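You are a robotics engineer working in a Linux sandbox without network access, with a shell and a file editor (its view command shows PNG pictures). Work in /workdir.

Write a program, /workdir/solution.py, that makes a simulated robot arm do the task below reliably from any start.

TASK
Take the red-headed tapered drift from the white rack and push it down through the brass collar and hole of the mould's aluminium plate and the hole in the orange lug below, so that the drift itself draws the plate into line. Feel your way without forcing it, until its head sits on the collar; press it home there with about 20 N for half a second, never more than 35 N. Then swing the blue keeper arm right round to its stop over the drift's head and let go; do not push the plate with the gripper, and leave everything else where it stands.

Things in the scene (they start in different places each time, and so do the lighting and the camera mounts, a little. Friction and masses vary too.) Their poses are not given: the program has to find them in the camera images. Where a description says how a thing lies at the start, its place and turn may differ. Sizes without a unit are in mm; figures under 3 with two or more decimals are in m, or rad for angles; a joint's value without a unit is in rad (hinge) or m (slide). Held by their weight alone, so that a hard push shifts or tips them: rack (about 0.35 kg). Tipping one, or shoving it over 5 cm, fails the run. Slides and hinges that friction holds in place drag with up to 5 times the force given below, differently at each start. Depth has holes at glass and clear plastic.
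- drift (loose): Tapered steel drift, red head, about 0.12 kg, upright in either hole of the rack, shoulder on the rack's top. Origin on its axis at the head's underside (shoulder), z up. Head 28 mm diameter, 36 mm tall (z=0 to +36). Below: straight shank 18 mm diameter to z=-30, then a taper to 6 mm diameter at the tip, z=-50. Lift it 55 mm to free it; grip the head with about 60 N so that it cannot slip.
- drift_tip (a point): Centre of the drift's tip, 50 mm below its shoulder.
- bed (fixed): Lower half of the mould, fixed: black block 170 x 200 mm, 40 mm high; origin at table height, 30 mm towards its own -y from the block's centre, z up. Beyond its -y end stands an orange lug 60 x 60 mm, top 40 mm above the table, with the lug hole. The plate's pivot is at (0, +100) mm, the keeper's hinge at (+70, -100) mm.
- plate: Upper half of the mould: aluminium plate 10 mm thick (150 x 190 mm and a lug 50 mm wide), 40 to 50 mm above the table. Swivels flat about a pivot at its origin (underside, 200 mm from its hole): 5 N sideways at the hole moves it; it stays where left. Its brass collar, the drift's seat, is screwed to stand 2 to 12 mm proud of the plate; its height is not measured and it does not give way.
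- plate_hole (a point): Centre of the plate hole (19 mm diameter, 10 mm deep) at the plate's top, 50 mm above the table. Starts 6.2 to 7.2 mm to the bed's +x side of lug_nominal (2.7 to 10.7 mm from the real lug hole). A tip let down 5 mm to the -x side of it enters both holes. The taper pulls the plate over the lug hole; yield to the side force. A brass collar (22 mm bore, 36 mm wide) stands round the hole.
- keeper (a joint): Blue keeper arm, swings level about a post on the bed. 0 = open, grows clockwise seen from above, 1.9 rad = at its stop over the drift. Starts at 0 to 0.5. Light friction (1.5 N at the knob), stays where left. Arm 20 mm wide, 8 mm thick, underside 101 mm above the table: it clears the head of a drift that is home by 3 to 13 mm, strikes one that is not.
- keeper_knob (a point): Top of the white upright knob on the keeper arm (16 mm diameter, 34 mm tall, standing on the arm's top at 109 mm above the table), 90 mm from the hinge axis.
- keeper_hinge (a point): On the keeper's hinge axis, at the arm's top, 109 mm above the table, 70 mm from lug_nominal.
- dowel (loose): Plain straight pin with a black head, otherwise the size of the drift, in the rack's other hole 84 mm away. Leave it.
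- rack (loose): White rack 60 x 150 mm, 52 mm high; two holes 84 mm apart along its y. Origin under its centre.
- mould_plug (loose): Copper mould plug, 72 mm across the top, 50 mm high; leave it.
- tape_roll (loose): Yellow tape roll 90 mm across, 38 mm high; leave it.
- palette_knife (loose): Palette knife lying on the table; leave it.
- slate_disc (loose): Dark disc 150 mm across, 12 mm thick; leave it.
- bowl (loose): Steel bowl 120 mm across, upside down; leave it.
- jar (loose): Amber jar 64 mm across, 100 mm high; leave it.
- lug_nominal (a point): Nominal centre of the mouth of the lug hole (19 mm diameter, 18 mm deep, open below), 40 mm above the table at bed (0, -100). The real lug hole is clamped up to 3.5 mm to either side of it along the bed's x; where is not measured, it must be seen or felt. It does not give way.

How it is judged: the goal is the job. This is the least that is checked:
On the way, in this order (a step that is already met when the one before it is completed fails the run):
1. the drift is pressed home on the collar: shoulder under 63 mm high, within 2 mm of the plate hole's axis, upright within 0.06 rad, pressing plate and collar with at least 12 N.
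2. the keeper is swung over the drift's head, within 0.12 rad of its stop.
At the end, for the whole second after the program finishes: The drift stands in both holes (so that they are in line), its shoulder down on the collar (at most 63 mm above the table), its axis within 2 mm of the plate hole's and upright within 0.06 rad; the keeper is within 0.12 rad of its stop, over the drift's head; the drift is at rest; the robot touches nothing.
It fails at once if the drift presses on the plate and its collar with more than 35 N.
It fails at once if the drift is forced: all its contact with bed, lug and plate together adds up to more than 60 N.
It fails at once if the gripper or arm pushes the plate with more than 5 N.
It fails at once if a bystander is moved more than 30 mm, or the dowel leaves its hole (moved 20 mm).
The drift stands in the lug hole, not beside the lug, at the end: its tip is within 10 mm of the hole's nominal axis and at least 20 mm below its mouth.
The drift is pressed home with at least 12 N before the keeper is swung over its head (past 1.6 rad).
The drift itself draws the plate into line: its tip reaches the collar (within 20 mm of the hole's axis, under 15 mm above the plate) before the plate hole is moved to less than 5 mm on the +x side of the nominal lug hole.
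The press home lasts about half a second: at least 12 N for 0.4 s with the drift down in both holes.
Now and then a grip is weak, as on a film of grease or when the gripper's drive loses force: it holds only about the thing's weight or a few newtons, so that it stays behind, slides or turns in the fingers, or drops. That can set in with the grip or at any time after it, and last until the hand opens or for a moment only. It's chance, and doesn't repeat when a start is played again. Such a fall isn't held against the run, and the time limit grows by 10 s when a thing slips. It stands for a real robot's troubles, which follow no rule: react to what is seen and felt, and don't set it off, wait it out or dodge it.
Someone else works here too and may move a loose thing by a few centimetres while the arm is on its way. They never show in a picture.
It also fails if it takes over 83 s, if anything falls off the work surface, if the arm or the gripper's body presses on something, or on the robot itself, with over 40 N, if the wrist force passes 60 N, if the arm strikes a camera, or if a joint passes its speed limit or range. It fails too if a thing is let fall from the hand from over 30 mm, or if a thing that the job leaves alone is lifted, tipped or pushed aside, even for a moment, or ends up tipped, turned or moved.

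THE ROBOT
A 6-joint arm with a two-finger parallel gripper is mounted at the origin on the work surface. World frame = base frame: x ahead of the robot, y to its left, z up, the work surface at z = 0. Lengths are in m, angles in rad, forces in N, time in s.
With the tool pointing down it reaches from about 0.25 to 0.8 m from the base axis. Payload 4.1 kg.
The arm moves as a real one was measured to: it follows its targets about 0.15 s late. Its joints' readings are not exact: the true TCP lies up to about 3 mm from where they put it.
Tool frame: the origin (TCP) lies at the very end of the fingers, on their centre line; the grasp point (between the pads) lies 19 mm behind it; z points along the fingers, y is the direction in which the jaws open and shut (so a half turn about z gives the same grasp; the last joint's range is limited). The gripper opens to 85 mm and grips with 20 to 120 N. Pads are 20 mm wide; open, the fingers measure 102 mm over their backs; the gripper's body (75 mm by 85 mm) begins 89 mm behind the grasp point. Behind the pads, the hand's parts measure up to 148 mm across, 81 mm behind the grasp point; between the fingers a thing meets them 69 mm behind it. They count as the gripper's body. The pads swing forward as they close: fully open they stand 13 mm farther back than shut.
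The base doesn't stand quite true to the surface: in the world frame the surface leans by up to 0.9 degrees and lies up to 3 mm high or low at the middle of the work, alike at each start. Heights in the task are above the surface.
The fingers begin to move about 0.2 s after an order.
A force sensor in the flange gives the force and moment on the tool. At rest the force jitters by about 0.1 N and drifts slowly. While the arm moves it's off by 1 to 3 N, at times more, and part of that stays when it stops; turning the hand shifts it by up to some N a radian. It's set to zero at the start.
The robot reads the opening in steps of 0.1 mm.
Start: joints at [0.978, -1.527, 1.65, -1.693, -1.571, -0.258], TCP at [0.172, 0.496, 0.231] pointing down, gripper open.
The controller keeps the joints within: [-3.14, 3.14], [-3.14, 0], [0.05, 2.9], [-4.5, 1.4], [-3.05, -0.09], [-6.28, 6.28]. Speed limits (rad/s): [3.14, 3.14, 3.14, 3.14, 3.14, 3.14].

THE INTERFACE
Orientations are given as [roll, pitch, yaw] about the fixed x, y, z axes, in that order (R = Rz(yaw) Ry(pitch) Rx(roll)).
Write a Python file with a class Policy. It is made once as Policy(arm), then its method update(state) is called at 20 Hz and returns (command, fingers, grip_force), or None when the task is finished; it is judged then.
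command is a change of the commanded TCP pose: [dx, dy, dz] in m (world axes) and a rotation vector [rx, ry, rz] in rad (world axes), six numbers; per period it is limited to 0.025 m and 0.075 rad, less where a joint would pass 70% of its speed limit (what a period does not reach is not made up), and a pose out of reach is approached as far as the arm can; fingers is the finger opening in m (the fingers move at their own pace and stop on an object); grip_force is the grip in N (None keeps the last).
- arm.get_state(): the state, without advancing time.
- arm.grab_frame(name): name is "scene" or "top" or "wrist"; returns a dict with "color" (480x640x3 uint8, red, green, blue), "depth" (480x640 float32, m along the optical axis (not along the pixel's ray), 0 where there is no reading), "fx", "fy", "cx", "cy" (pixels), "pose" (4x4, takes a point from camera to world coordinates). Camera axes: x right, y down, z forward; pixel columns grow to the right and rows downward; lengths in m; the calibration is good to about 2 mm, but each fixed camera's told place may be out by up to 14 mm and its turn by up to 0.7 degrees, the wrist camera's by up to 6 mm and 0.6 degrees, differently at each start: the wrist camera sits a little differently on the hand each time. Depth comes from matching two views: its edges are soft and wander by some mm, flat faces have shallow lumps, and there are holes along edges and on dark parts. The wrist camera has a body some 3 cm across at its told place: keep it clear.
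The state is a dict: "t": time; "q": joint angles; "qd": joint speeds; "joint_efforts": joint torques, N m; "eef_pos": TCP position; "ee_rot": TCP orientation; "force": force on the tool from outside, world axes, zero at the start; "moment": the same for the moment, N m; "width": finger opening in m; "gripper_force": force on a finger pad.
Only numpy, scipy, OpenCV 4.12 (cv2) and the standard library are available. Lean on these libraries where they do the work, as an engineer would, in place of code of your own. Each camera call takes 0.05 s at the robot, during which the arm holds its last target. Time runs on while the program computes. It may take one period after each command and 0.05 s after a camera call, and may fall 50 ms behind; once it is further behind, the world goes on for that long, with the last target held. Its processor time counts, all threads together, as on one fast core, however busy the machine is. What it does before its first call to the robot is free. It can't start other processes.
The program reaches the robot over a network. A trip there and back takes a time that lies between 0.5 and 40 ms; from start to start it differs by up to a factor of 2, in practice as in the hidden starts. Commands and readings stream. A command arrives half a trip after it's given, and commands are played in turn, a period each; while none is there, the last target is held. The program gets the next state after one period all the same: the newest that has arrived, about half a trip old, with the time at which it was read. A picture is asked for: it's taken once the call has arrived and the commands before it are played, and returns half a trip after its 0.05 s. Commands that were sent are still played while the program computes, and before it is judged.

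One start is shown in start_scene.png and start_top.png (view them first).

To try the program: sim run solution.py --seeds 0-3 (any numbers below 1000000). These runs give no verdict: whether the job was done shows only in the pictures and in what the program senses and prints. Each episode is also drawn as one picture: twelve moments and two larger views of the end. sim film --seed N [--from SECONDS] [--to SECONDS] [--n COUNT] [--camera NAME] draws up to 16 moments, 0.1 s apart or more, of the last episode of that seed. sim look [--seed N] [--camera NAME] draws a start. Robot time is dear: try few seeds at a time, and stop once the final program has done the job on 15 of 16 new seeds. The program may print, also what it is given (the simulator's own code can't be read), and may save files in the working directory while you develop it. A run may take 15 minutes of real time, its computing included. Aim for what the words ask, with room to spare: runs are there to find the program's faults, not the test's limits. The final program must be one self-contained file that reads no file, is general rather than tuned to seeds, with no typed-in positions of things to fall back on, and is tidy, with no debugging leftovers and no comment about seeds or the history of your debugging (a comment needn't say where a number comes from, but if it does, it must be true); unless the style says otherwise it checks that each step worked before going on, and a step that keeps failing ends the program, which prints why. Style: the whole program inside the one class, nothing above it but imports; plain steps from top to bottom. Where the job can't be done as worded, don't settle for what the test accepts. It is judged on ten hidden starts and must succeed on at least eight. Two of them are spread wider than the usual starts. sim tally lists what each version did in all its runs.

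```bash
cd /workdir; ls -la; sim --help; nproc; python3 -V
```

View /workdir/start_scene.png

View /workdir/start_top.png

```text
total 804
drwxr-xr-x  3 agent agent   4096 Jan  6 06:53 .
drwxr-xr-x 23 root  root    4096 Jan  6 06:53 ..
drwxr-xr-x  2 agent agent   4096 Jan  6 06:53 pics
-rw-r--r--  1 agent agent 417856 Jan  1  1970 start_scene.png
-rw-r--r--  1 agent agent 386954 Jan  1  1970 start_top.png
usage: sim [-h] {run,look,film,tally} ...

positional arguments:
  {run,look,film,tally}

options:
  -h, --help            show this help message and exit
4
Python 3.13.15
```

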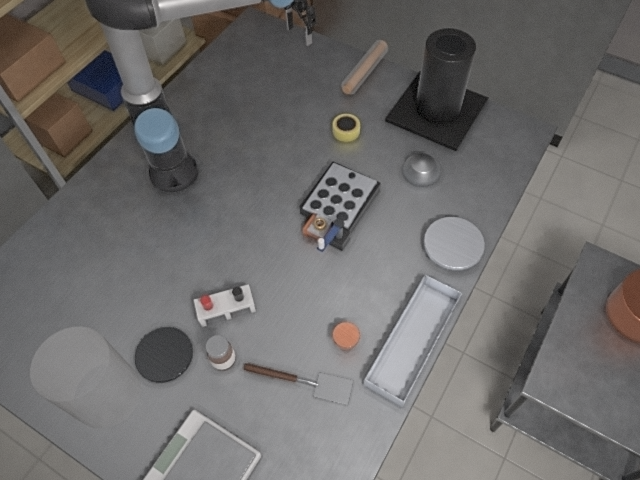

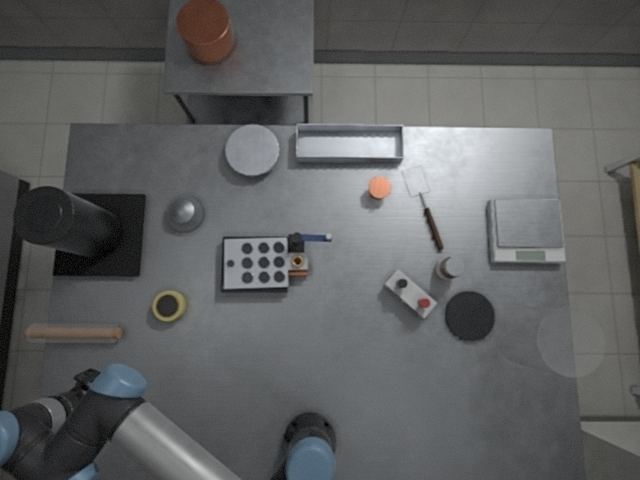

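```bash
cd /workdir; for c in run look film tally; do sim $c --help; done; sim look --seed 1; sim look --seed 2 --camera top; ls pics; python3 -c "import cv2,scipy,numpy;print(cv2.__version__,scipy.__version__,numpy.__version__)"; python3 -c "import matplotlib"
```

```text
usage: sim run [-h] [--seeds SEEDS] [--film] program

positional arguments:
  program

options:
  -h, --help     show this help message and exit
  --seeds SEEDS
  --film
usage: sim look [-h] [--seed SEED] [--camera CAMERA]

options:
  -h, --help       show this help message and exit
  --seed SEED
  --camera CAMERA
usage: sim film [-h] [--seed SEED] [--from START] [--to STOP] [--n N]
                [--camera CAMERA]

options:
  -h, --help       show this help message and exit
  --seed SEED
  --from START
  --to STOP
  --n N
  --camera CAMERA
usage: sim tally [-h] [program]

positional arguments:
  program

options:
  -h, --help  show this help message and exit
picture: /workdir/pics/look_1.png
picture: /workdir/pics/look_2.png
look_1.png
look_2.png
4.12.0 1.16.1 2.3.5
Traceback (most recent call last):
  File "<string>", line 1, in <module>
    import matplotlib
ModuleNotFoundError: No module named 'matplotlib'
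```

```bash
cd /workdir; mkdir -p d; cat > cap.py <<'E'
import numpy as np, pickle, time, os
class Policy:
    def __init__(s, arm): s.arm=arm
    def update(s, st):
        fr={n:s.arm.grab_frame(n) for n in ("scene","top","wrist")}
        fr['st']=st
        print(st)
        for n in ("scene","top","wrist"): print(n,{k:v for k,v in fr[n].items() if k not in('color','depth')})
        k=len([f for f in os.listdir('d') if f.startswith('start')])
        pickle.dump(fr,open(f'd/start_{time.time_ns()}.pkl','wb'))
        return None
E
sim run cap.py --seeds 0-3; ls d pics
```

View /workdir/pics/look_1.png

```text
seed 0: ran (1.49 s)
  peaks (forces smoothed over 0.04 s; joint_speed as a share of its limit): {'wrist_N': 0.02, 'joint_speed': 0.0}
  printed:
    {'t': 0.0, 'q': array([ 0.977892, -1.527108,  1.649616, -1.6932  , -1.5708  , -0.25812 ]), 'qd': array([ 0.00068483, -0.0002799 , -0.00105441, -0.00041134, -0.00071573,
            0.00025477]), 'joint_efforts': array([-4.41029561e-02, -2.44746140e+01, -2.29852136e+01, -2.57477632e+00,
            2.93255303e-03,  1.72372553e-02]), 'eef_pos': array([0.17249981, 0.49583128, 0.23115494]), 'ee_rot': array([-3.14156957e+00,  1.01808248e-04,  1.23601200e+00]), 'force': array([0., 0., 0.]), 'moment': array([-4.26964389e-05, -6.00752536e-04,  3.63401457e-04]), 'gripper_force': 0.0, 'width': 0.085412}
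    scene {'fx': 570.5490289468215, 'fy': 570.5490289468215, 'cx': 326.3222925069168, 'cy': 240.71512948028334, 'pose': array([[ 0.83601406,  0.46191241, -0.29617125,  1.00762318],
           [ 0.54868651, -0.70852366,  0.44377622, -0.70434161],
           [-0.00485859, -0.53350833, -0.84578085,  1.42846262],
           [ 0.        ,  0.        ,  0.        ,  1.        ]])}
    top {'fx': 399.0762931475455, 'fy': 399.0762931475455, 'cx': 315.0095265849173, 'cy': 240.38591817967628, 'pose': array([[ 0.00530206, -0.98968058,  0.143193  ,  0.39682418],
           [-0.99994529, -0.00653839, -0.00816483, -0.00533718],
           [ 0.00901682, -0.14314188, -0.9896611 ,  1.25401935],
           [ 0.        ,  0.        ,  0.        ,  1.        ]])}
    wrist {'fx': 367.6277640631959, 'fy': 367.6277640631959, 'cx': 312.465753379928, 'cy': 241.6485143028173, 'pose': array([[ 0.9446699 , -0.31511732, -0.09110358,  0.22264672],
           [-0.32802015, -0.90643805, -0.26603165,  0.56962965],
           [ 0.00125143,  0.2811959 , -0.95964957,  0.41808158],
           [ 0.        ,  0.        ,  0.        ,  1.        ]])}
seed 1: ran (1.49 s)
  peaks (forces smoothed over 0.04 s; joint_speed as a share of its limit): {'wrist_N': 0.02, 'joint_speed': 0.0}
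  printed:
    {'t': 0.0, 'q': array([ 0.977904, -1.527096,  1.649604, -1.693212, -1.5708  , -0.258096]), 'qd': array([-1.89349120e-05,  2.16205238e-04, -9.04307980e-04, -3.01320322e-05,
            1.24263394e-03,  1.14276551e-03]), 'joint_efforts': array([ -0.03480415, -24.5308438 , -22.96399051,  -2.56840823,
             0.05031719,   0.04001678]), 'eef_pos': array([0.17249877, 0.49584065, 0.23115592]), 'ee_rot': array([-3.14157264e+00,  9.02062690e-05,  1.23600000e+00]), 'force': array([0., 0., 0.]), 'moment': array([0.00696306, 0.00464177, 0.00262376]), 'gripper_force': 0.0, 'width': 0.085412}
    scene {'fx': 570.5490289468215, 'fy': 570.5490289468215, 'cx': 326.3222925069168, 'cy': 240.71512948028334, 'pose': array([[ 0.85820895,  0.43646984, -0.27013232,  0.99521431],
           [ 0.51311976, -0.74345951,  0.42892431, -0.68132611],
           [-0.01361992, -0.50671691, -0.86200491,  1.42105546],
           [ 0.        ,  0.        ,  0.        ,  1.        ]])}
    top {'fx': 399.0762931475455, 'fy': 399.0762931475455, 'cx': 315.0095265849173, 'cy': 240.38591817967628, 'pose': array([[ 0.01458893, -0.98879095,  0.14859215,  0.38622025],
           [-0.99942849, -0.01895227, -0.02799103,  0.01812585],
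           [ 0.03049344, -0.14809887, -0.98850234,  1.2293614 ],
           [ 0.        ,  0.        ,  0.        ,  1.        ]])}
    wrist {'fx': 367.6277640631959, 'fy': 367.6277640631959, 'cx': 312.465753379928, 'cy': 241.6485143028173, 'pose': array([[ 0.9446699 , -0.31511732, -0.09110358,  0.22263831],
           [-0.32802015, -0.90643805, -0.26603165,  0.56963374],
           [ 0.00125143,  0.2811959 , -0.95964957,  0.41808582],
           [ 0.        ,  0.        ,  0.        ,  1.        ]])}
seed 2: ran (1.49 s)
  peaks (forces smoothed over 0.04 s; joint_speed as a share of its limit): {'wrist_N': 0.02, 'joint_speed': 0.0}
  printed:
    {'t': 0.0, 'q': array([ 0.977916, -1.527096,  1.649604, -1.6932  , -1.570812, -0.258084]), 'qd': array([-0.00014585, -0.0004192 ,  0.00061192,  0.00037941,  0.00074951,
           -0.00049355]), 'joint_efforts': array([-4.39489117e-02, -2.45686421e+01, -2.29868894e+01, -2.57563116e+00,
            6.82346725e-03, -3.08033171e-02]), 'eef_pos': array([0.17249382, 0.49583758, 0.23115472]), 'ee_rot': array([-3.14158118e+00,  1.04871820e-04,  1.23600000e+00]), 'force': array([0., 0., 0.]), 'moment': array([-0.00010689,  0.00101158,  0.00076283]), 'gripper_force': 0.0, 'width': 0.085412}
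    scene {'fx': 570.5490289468215, 'fy': 570.5490289468215, 'cx': 326.3222925069168, 'cy': 240.71512948028334, 'pose': array([[ 0.84940056,  0.45019079, -0.27540323,  0.97754257],
           [ 0.52773323, -0.72055649,  0.44977326, -0.67178588],
           [ 0.00404019, -0.52737709, -0.84962173,  1.41483247],
           [ 0.        ,  0.        ,  0.        ,  1.        ]])}
    top {'fx': 399.0762931475455, 'fy': 399.0762931475455, 'cx': 315.0095265849173, 'cy': 240.38591817967628, 'pose': array([[ 1.04627686e-03, -9.89310388e-01,  1.45821331e-01,
             3.91081463e-01],
           [-9.99726921e-01,  2.36939090e-03,  2.32479991e-02,
            -1.42607398e-02],
           [-2.33449947e-02, -1.45805834e-01, -9.89037749e-01,
             1.23983932e+00],
           [ 0.00000000e+00,  0.00000000e+00,  0.00000000e+00,
             1.00000000e+00]])}
    wrist {'fx': 367.6277640631959, 'fy': 367.6277640631959, 'cx': 312.465753379928, 'cy': 241.6485143028173, 'pose': array([[ 0.9446699 , -0.31511732, -0.09110358,  0.22261488],
           [-0.32802015, -0.90643805, -0.26603165,  0.56963292],
           [ 0.00125143,  0.2811959 , -0.95964957,  0.41808575],
           [ 0.        ,  0.        ,  0.        ,  1.        ]])}
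seed 3: ran (1.49 s)
  peaks (forces smoothed over 0.04 s; joint_speed as a share of its limit): {'wrist_N': 0.02, 'joint_speed': 0.0}
  printed:
    {'t': 0.0, 'q': array([ 0.977904, -1.527096,  1.649592, -1.6932  , -1.570776, -0.258096]), 'qd': array([-3.13446292e-04,  5.45290491e-04,  7.61199538e-05,  5.81997734e-04,
           -6.81947301e-05, -2.54555035e-04]), 'joint_efforts': array([-7.98385108e-02, -2.46321470e+01, -2.29965498e+01, -2.52752339e+00,
            2.70583426e-02, -6.06431602e-03]), 'eef_pos': array([0.17249295, 0.49584526, 0.23116058]), 'ee_rot': array([-3.14154943e+00,  8.40805070e-05,  1.23600000e+00]), 'force': array([0., 0., 0.]), 'moment': array([-0.00548163,  0.00085857,  0.00417879]), 'gripper_force': 0.0, 'width': 0.085412}
    scene {'fx': 570.5490289468215, 'fy': 570.5490289468215, 'cx': 326.3222925069168, 'cy': 240.71512948028334, 'pose': array([[ 0.84099028,  0.46019214, -0.28453214,  0.99715633],
           [ 0.54097378, -0.72404612,  0.42790721, -0.67017762],
           [-0.00909486, -0.51379024, -0.85786763,  1.41602236],
           [ 0.        ,  0.        ,  0.        ,  1.        ]])}
    top {'fx': 399.0762931475455, 'fy': 399.0762931475455, 'cx': 315.0095265849173, 'cy': 240.38591817967628, 'pose': array([[ 0.01519004, -0.99455363,  0.10311325,  0.41914373],
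           [-0.99984127, -0.0160687 , -0.00769598, -0.01698215],
           [ 0.00931096, -0.10297998, -0.99463985,  1.27100978],
           [ 0.        ,  0.        ,  0.        ,  1.        ]])}
    wrist {'fx': 367.6277640631959, 'fy': 367.6277640631959, 'cx': 312.465753379928, 'cy': 241.6485143028173, 'pose': array([[ 0.9446699 , -0.31511732, -0.09110358,  0.22263758],
           [-0.32802015, -0.90643805, -0.26603165,  0.5696328 ],
           [ 0.00125143,  0.2811959 , -0.95964957,  0.41808491],
           [ 0.        ,  0.        ,  0.        ,  1.        ]])}
4 run
d:
start_1799218472181147758.pkl
start_1799218472333546480.pkl
start_1799218473218481910.pkl
start_1799218473707560321.pkl

pics:
look_1.png
look_2.png
```

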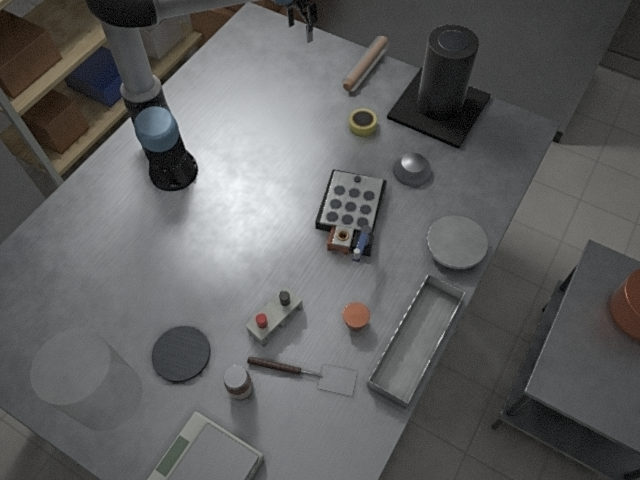

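```bash
cd /workdir; for s in 10 11 12 13 14 15 16 17 18 19 20 21; do sim look --seed $s --camera top >/dev/null; done
cat > v.py <<'E'
import cv2,numpy as np,pickle,glob
ims=[cv2.imread(f'pics/look_{s}.png')[110:400,130:530] for s in range(10,22)]
cv2.imwrite('m.png',np.vstack([np.hstack(ims[i:i+4]) for i in (0,4,8)]))
def cloud(f):
    v,u=np.mgrid[:480,:640];d=f['depth']
    P=np.stack([(u-f['cx'])/f['fx']*d,(v-f['cy'])/f['fy']*d,d],-1)
    return P@f['pose'][:3,:3].T+f['pose'][:3,3]
rows=[]
for p in sorted(glob.glob('d/start*'))[:2]:
    fr=pickle.load(open(p,'rb'));f=fr['top'];z=cloud(f)[...,2]
    h=cv2.applyColorMap(np.clip((z+.02)/.17*255,0,255).astype(np.uint8),cv2.COLORMAP_TURBO);h[f['depth']==0]=0
    rows.append(np.hstack([cv2.resize(a[180:360,200:470],None,fx=2.5,fy=2.5,interpolation=cv2.INTER_NEAREST) for a in (f['color'][...,::-1],h)]))
rows.append(cv2.resize(np.hstack([fr['wrist']['color'][...,::-1]]*2),(1350,506)))
cv2.imwrite('m2.png',np.vstack(rows))
E
python3 v.py
```

View /workdir/m.png

View /workdir/m2.png

```text
[ WARN:0@0.094] global loadsave.cpp:275 findDecoder imread_('pics/look_15.png'): can't open/read file: check file path/integrity
Traceback (most recent call last):
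  File "/workdir/v.py", line 2, in <module>
    ims=[cv2.imread(f'pics/look_{s}.png')[110:400,130:530] for s in range(10,22)]
         ~~~~~~~~~~~~~~~~~~~~~~~~~~~~~~~~^^^^^^^^^^^^^^^^^
TypeError: 'NoneType' object is not subscriptable
```

```text
The path /workdir/m.png does not exist. Please provide a valid path.
```

```text
The path /workdir/m2.png does not exist. Please provide a valid path.
```

```bash
cd /workdir; ls pics; sim look --seed 15 --camera top; sim look --seed 22 --camera top
```

```text
look_1.png
look_10.png
look_11.png
look_12.png
look_13.png
look_14.png
look_2.png
look_3.png
look_4.png
look_5.png
look_6.png
look_7.png
look_8.png
look_9.png
picture: /workdir/pics/look_15.png
picture: /workdir/pics/look_16.png
```

```bash
cd /workdir; sed -i 's/range(10,22)/range(3,15)/' v.py; python3 v.py
```

View /workdir/m.png

View /workdir/m2.png

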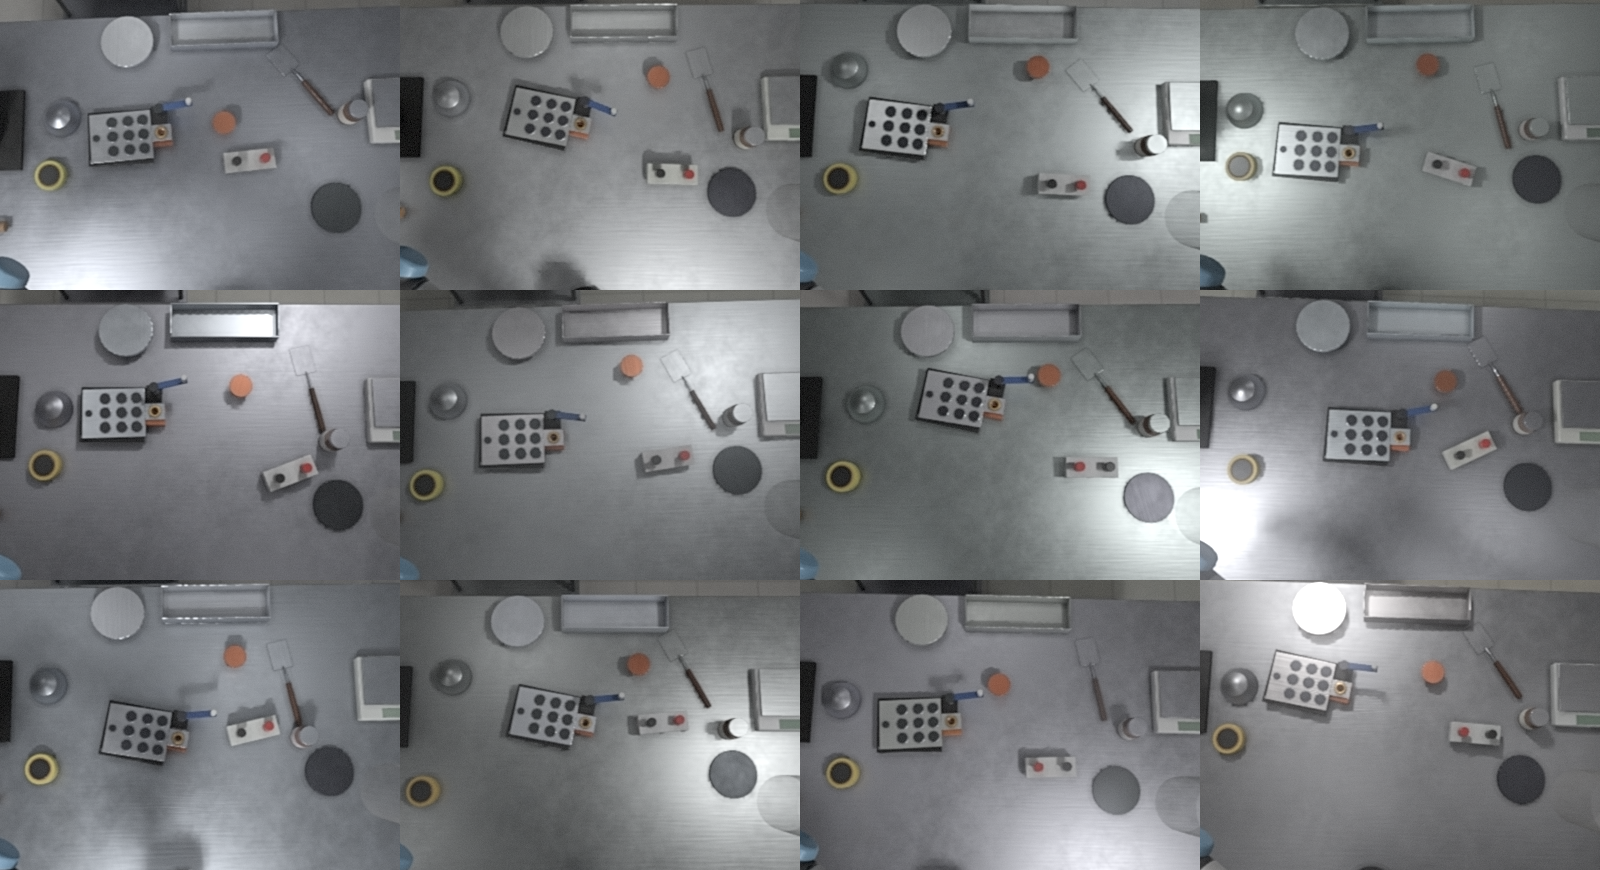

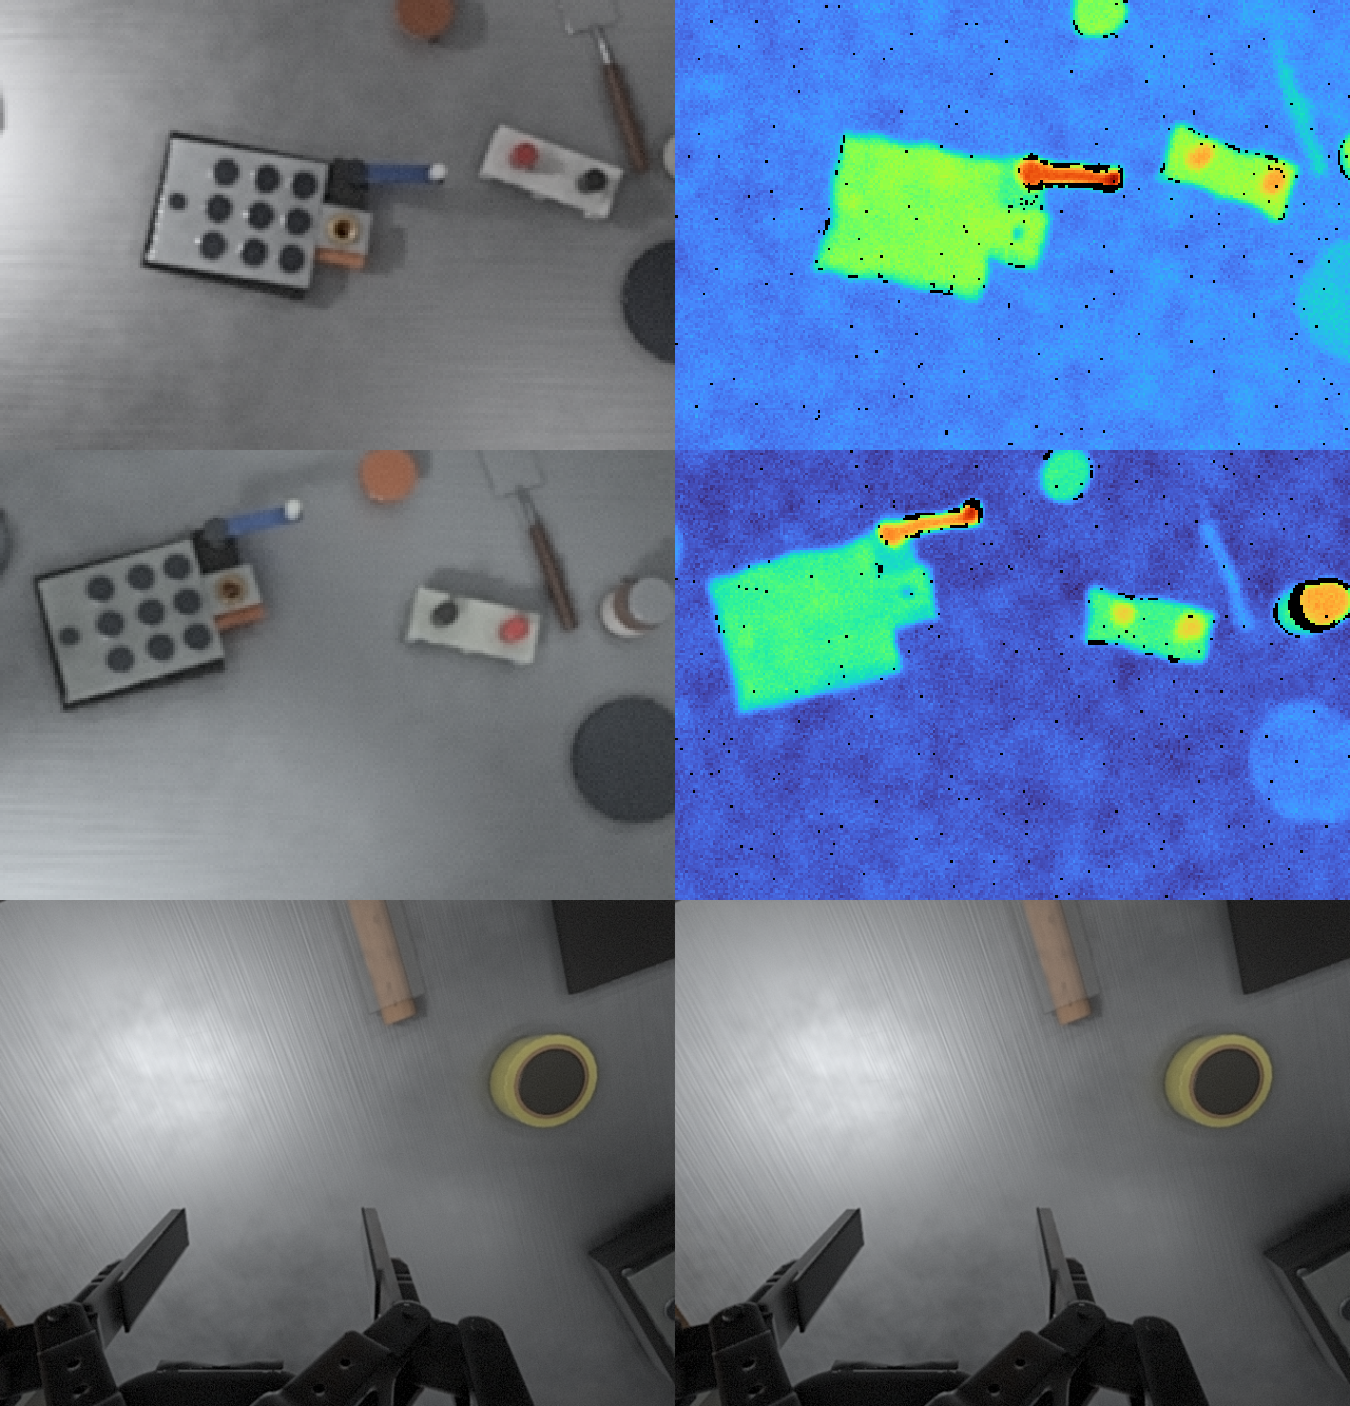

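```bash
cd /workdir; cat > base.txt <<'E'
import cv2, pickle, time
import numpy as np
from scipy.spatial.transform import Rotation as Rot
from scipy.optimize import least_squares
class Policy:
    def __init__(self, arm):
        cv2.setNumThreads(1)
        self.arm=arm; self.steps=self.job(); self.fingers=0.085; self.grip=60.; self.pos=None; self.log=[]; self.fr=[]
    def update(self, state):
        self.state=state
        if self.pos is None:
            self.pos=np.array(state['eef_pos']); self.rot=Rot.from_euler('xyz',state['ee_rot'])
        p,r=self.pos.copy(),self.rot
        self.log.append((state,p,r.as_rotvec()))
        try: next(self.steps)
        except StopIteration:
            pickle.dump((self.fr,self.log),open(f'd/x_{time.time_ns()}.pkl','wb')); return None
        return np.r_[self.pos-p,(self.rot*r.inv()).as_rotvec()],self.fingers,self.grip
    def down(self,yaw): return Rot.from_euler('xyz',[np.pi,0,yaw])
    def move(self,pos,rot=None,v=0.3,w=1.2):
        p0,r0=self.pos.copy(),self.rot
        rv=np.zeros(3) if rot is None else (rot*r0.inv()).as_rotvec()
        d=np.linalg.norm(pos-p0)
        n=int(np.ceil(max(1.5*d/v,1.5*np.linalg.norm(rv)/w,np.sqrt(6*d/1.5),.1)/.05))
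        for i in range(1,n+1):
            s=i/n;s=s*s*(3-2*s)
            self.pos=p0+s*(pos-p0);self.rot=Rot.from_rotvec(s*rv)*r0
            yield
    def wait(self,t):
        for _ in range(round(t/.05)): yield
    def snap(self,tag):
        f=self.arm.grab_frame('wrist'); f['tag']=tag; f['st']=self.state; self.fr.append(f); return f
    def cloud(self,f):
        v,u=np.mgrid[:480,:640];d=f['depth']
        P=np.stack([(u-f['cx'])/f['fx']*d,(v-f['cy'])/f['fy']*d,d],-1)
        return P@f['pose'][:3,:3].T+f['pose'][:3,3]
    def survey(self,f):
        P=self.cloud(f); r=np.hypot(P[...,0],P[...,1])
        ok=(f['depth']>0)&(r>.25)&(r<.85)&(P[...,0]>0.1)
        T=P[ok&(abs(P[...,2])<.04)][::20]
        A=np.c_[T[:,:2],np.ones(len(T))];keep=np.ones(len(T),bool)
        for tol in (.015,.008,.005,.005):
            c=np.linalg.lstsq(A[keep],T[keep,2],rcond=None)[0];keep=abs(A@c-T[:,2])<tol
        H=P[...,2]-P[...,:2]@c[:2]-c[2]
        h,s,v=cv2.split(cv2.cvtColor(f['color'],cv2.COLOR_RGB2HSV))
        def big(m):
            n,l,st,_=cv2.connectedComponentsWithStats(m.astype(np.uint8));return l==1+np.argmax(st[1:,4])
        red=big(ok&((h<5)|(h>170))&(s>110)&(H>.062)&(H<.11))
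        blue=big(ok&(h>100)&(h<125)&(s>90)&(H>.08)&(H<.13))
        slab=(ok&(H>.03)&(H<.07)).astype(np.uint8)
        slab=cv2.morphologyEx(slab,cv2.MORPH_CLOSE,np.ones((3,3)))
        slab=big(cv2.morphologyEx(slab,cv2.MORPH_OPEN,cv2.getStructuringElement(cv2.MORPH_ELLIPSE,(31,31))))&ok
        ctr,(a,b),ang=cv2.minAreaRect(P[slab][:,:2].astype(np.float32))
        ang=np.radians(ang)+(np.pi/2 if b>a else 0); y=np.array([np.cos(ang),np.sin(ang)])
        k=np.median(P[blue],0)
        if (k[:2]-ctr)@y>0:y=-y
        print('survey',c,red.sum(),blue.sum(),a,b,ctr,y,np.median(P[red],0))
        return np.median(P[red],0),np.array(ctr)-.125*y,np.arctan2(-y[0],y[1])
E
cp base.txt e1.py; cat >> e1.py <<'E'
    def job(self):
        f=self.arm.grab_frame('top'); d,c,yaw=self.survey(f)
        yield
        for tag,p,y in [('m_hi',np.r_[c,.22],yaw),('m_lo',np.r_[c,.16],yaw),('m_90',np.r_[c,.16],yaw+1.57),('m_180',np.r_[c,.16],yaw+3.14),('d_180',np.r_[d[:2],.16],yaw+3.14),('d_90',np.r_[d[:2],.16],yaw+1.57),('d_0',np.r_[d[:2],.16],yaw),('d_lo',np.r_[d[:2],.115],yaw)]:
            yield from self.move(p,self.down(y)); yield from self.wait(.6); self.snap(tag)
        self.fingers=0.0
        yield from self.move(np.r_[d[:2],.16]); yield from self.wait(1); self.snap('closed')
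E
cat > t.py <<'E'
import pickle,glob,e1
p=e1.Policy(None)
for f in sorted(glob.glob('d/start*')): print(p.survey(pickle.load(open(f,'rb'))['top']))
E
python3 t.py && sim run e1.py --seeds 0-1
cat > v.py <<'E'
import cv2,numpy as np,pickle,glob,e1,sys
p=e1.Policy(None)
fr,log=pickle.load(open(sorted(glob.glob('d/x_*'))[int(sys.argv[1])],'rb'))
ims=[];hs=[]
for f in fr:
    z=p.cloud(f)[...,2]
    h=cv2.applyColorMap(np.clip((z+.01)/.17*255,0,255).astype(np.uint8),cv2.COLORMAP_TURBO);h[f['depth']==0]=0
    ims.append(cv2.putText(f['color'][...,::-1].copy(),f['tag'],(5,20),0,.7,(0,255,255),2));hs.append(h)
while len(ims)%3: ims.append(ims[0]*0);hs.append(ims[0]*0)
for n,a in (('m',ims),('m2',hs)): cv2.imwrite(n+'.png',np.vstack([np.hstack(a[i:i+3]) for i in range(0,len(a),3)]))
E
python3 v.py -1
```

View /workdir/m.png

View /workdir/m2.png

```text
survey [ 8.75022814e-05 -6.17022836e-03  9.62960016e-03] 38 99 0.2563978433609009 0.1657698005437851 (0.4878937005996704, 0.0494038388133049) [0.1843403  0.98286248] [ 0.55714161 -0.26096734  0.09400667]
(array([ 0.55714161, -0.26096734,  0.09400667]), array([ 0.46485116, -0.07345397]), np.float64(-0.18540061981777384))
survey [-0.00403242 -0.00010071 -0.00084731] 37 87 0.17064273357391357 0.2531941831111908 (0.5459670424461365, 0.14925023913383484) [-0.28390634  0.95885202] [ 0.53227762 -0.27952781  0.08416745]
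(array([ 0.53227762, -0.27952781,  0.08416745]), array([0.58145534, 0.02939374]), np.float64(0.28786564289003164))
survey [-0.00738218 -0.00907784  0.0075202 ] 31 111 0.24592801928520203 0.16909795999526978 (0.553571343421936, 0.2366228997707367) [0.192754   0.98124711] [ 0.46704086 -0.18813246  0.09182921]
(array([ 0.46704086, -0.18813246,  0.09182921]), array([0.52947709, 0.11396701]), np.float64(-0.19396800904455866))
survey [-0.00664995 -0.01860132  0.00533643] 38 78 0.16894647479057312 0.2568960189819336 (0.6001914143562317, 0.22093652188777924) [-0.05254018  0.99861881] [ 0.49866675 -0.16935759  0.0911125 ]
(array([ 0.49866675, -0.16935759,  0.0911125 ]), array([0.60675894, 0.09610917]), np.float64(0.05256438752560182))
seed 0: ran (21.4 s)
  peaks (forces smoothed over 0.04 s; joint_speed as a share of its limit): {'wrist_N': 0.95, 'joint_speed': 0.37}
  printed:
    survey [-0.00741239 -0.0090498   0.00760099] 32 103 0.231675922870636 0.1682058572769165 (0.5544746518135071, 0.24613472819328308) [0.22832243 0.97358557] [ 0.46694097 -0.18680636  0.09290635]
seed 1: ran (21.97 s)
  peaks (forces smoothed over 0.04 s; joint_speed as a share of its limit): {'wrist_N': 0.94, 'joint_speed': 0.37}
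  printed:
    survey [-0.00479341 -0.00014151 -0.00050445] 35 83 0.1691819727420807 0.24919657409191132 (0.545763373374939, 0.15053309500217438) [-0.30344451  0.95284911] [ 0.53243433 -0.27897795  0.08329092]
seed 0 drawn, picture: /workdir/pics/film_6_0.png
seed 1 drawn, picture: /workdir/pics/film_6_1.png
2 run
```

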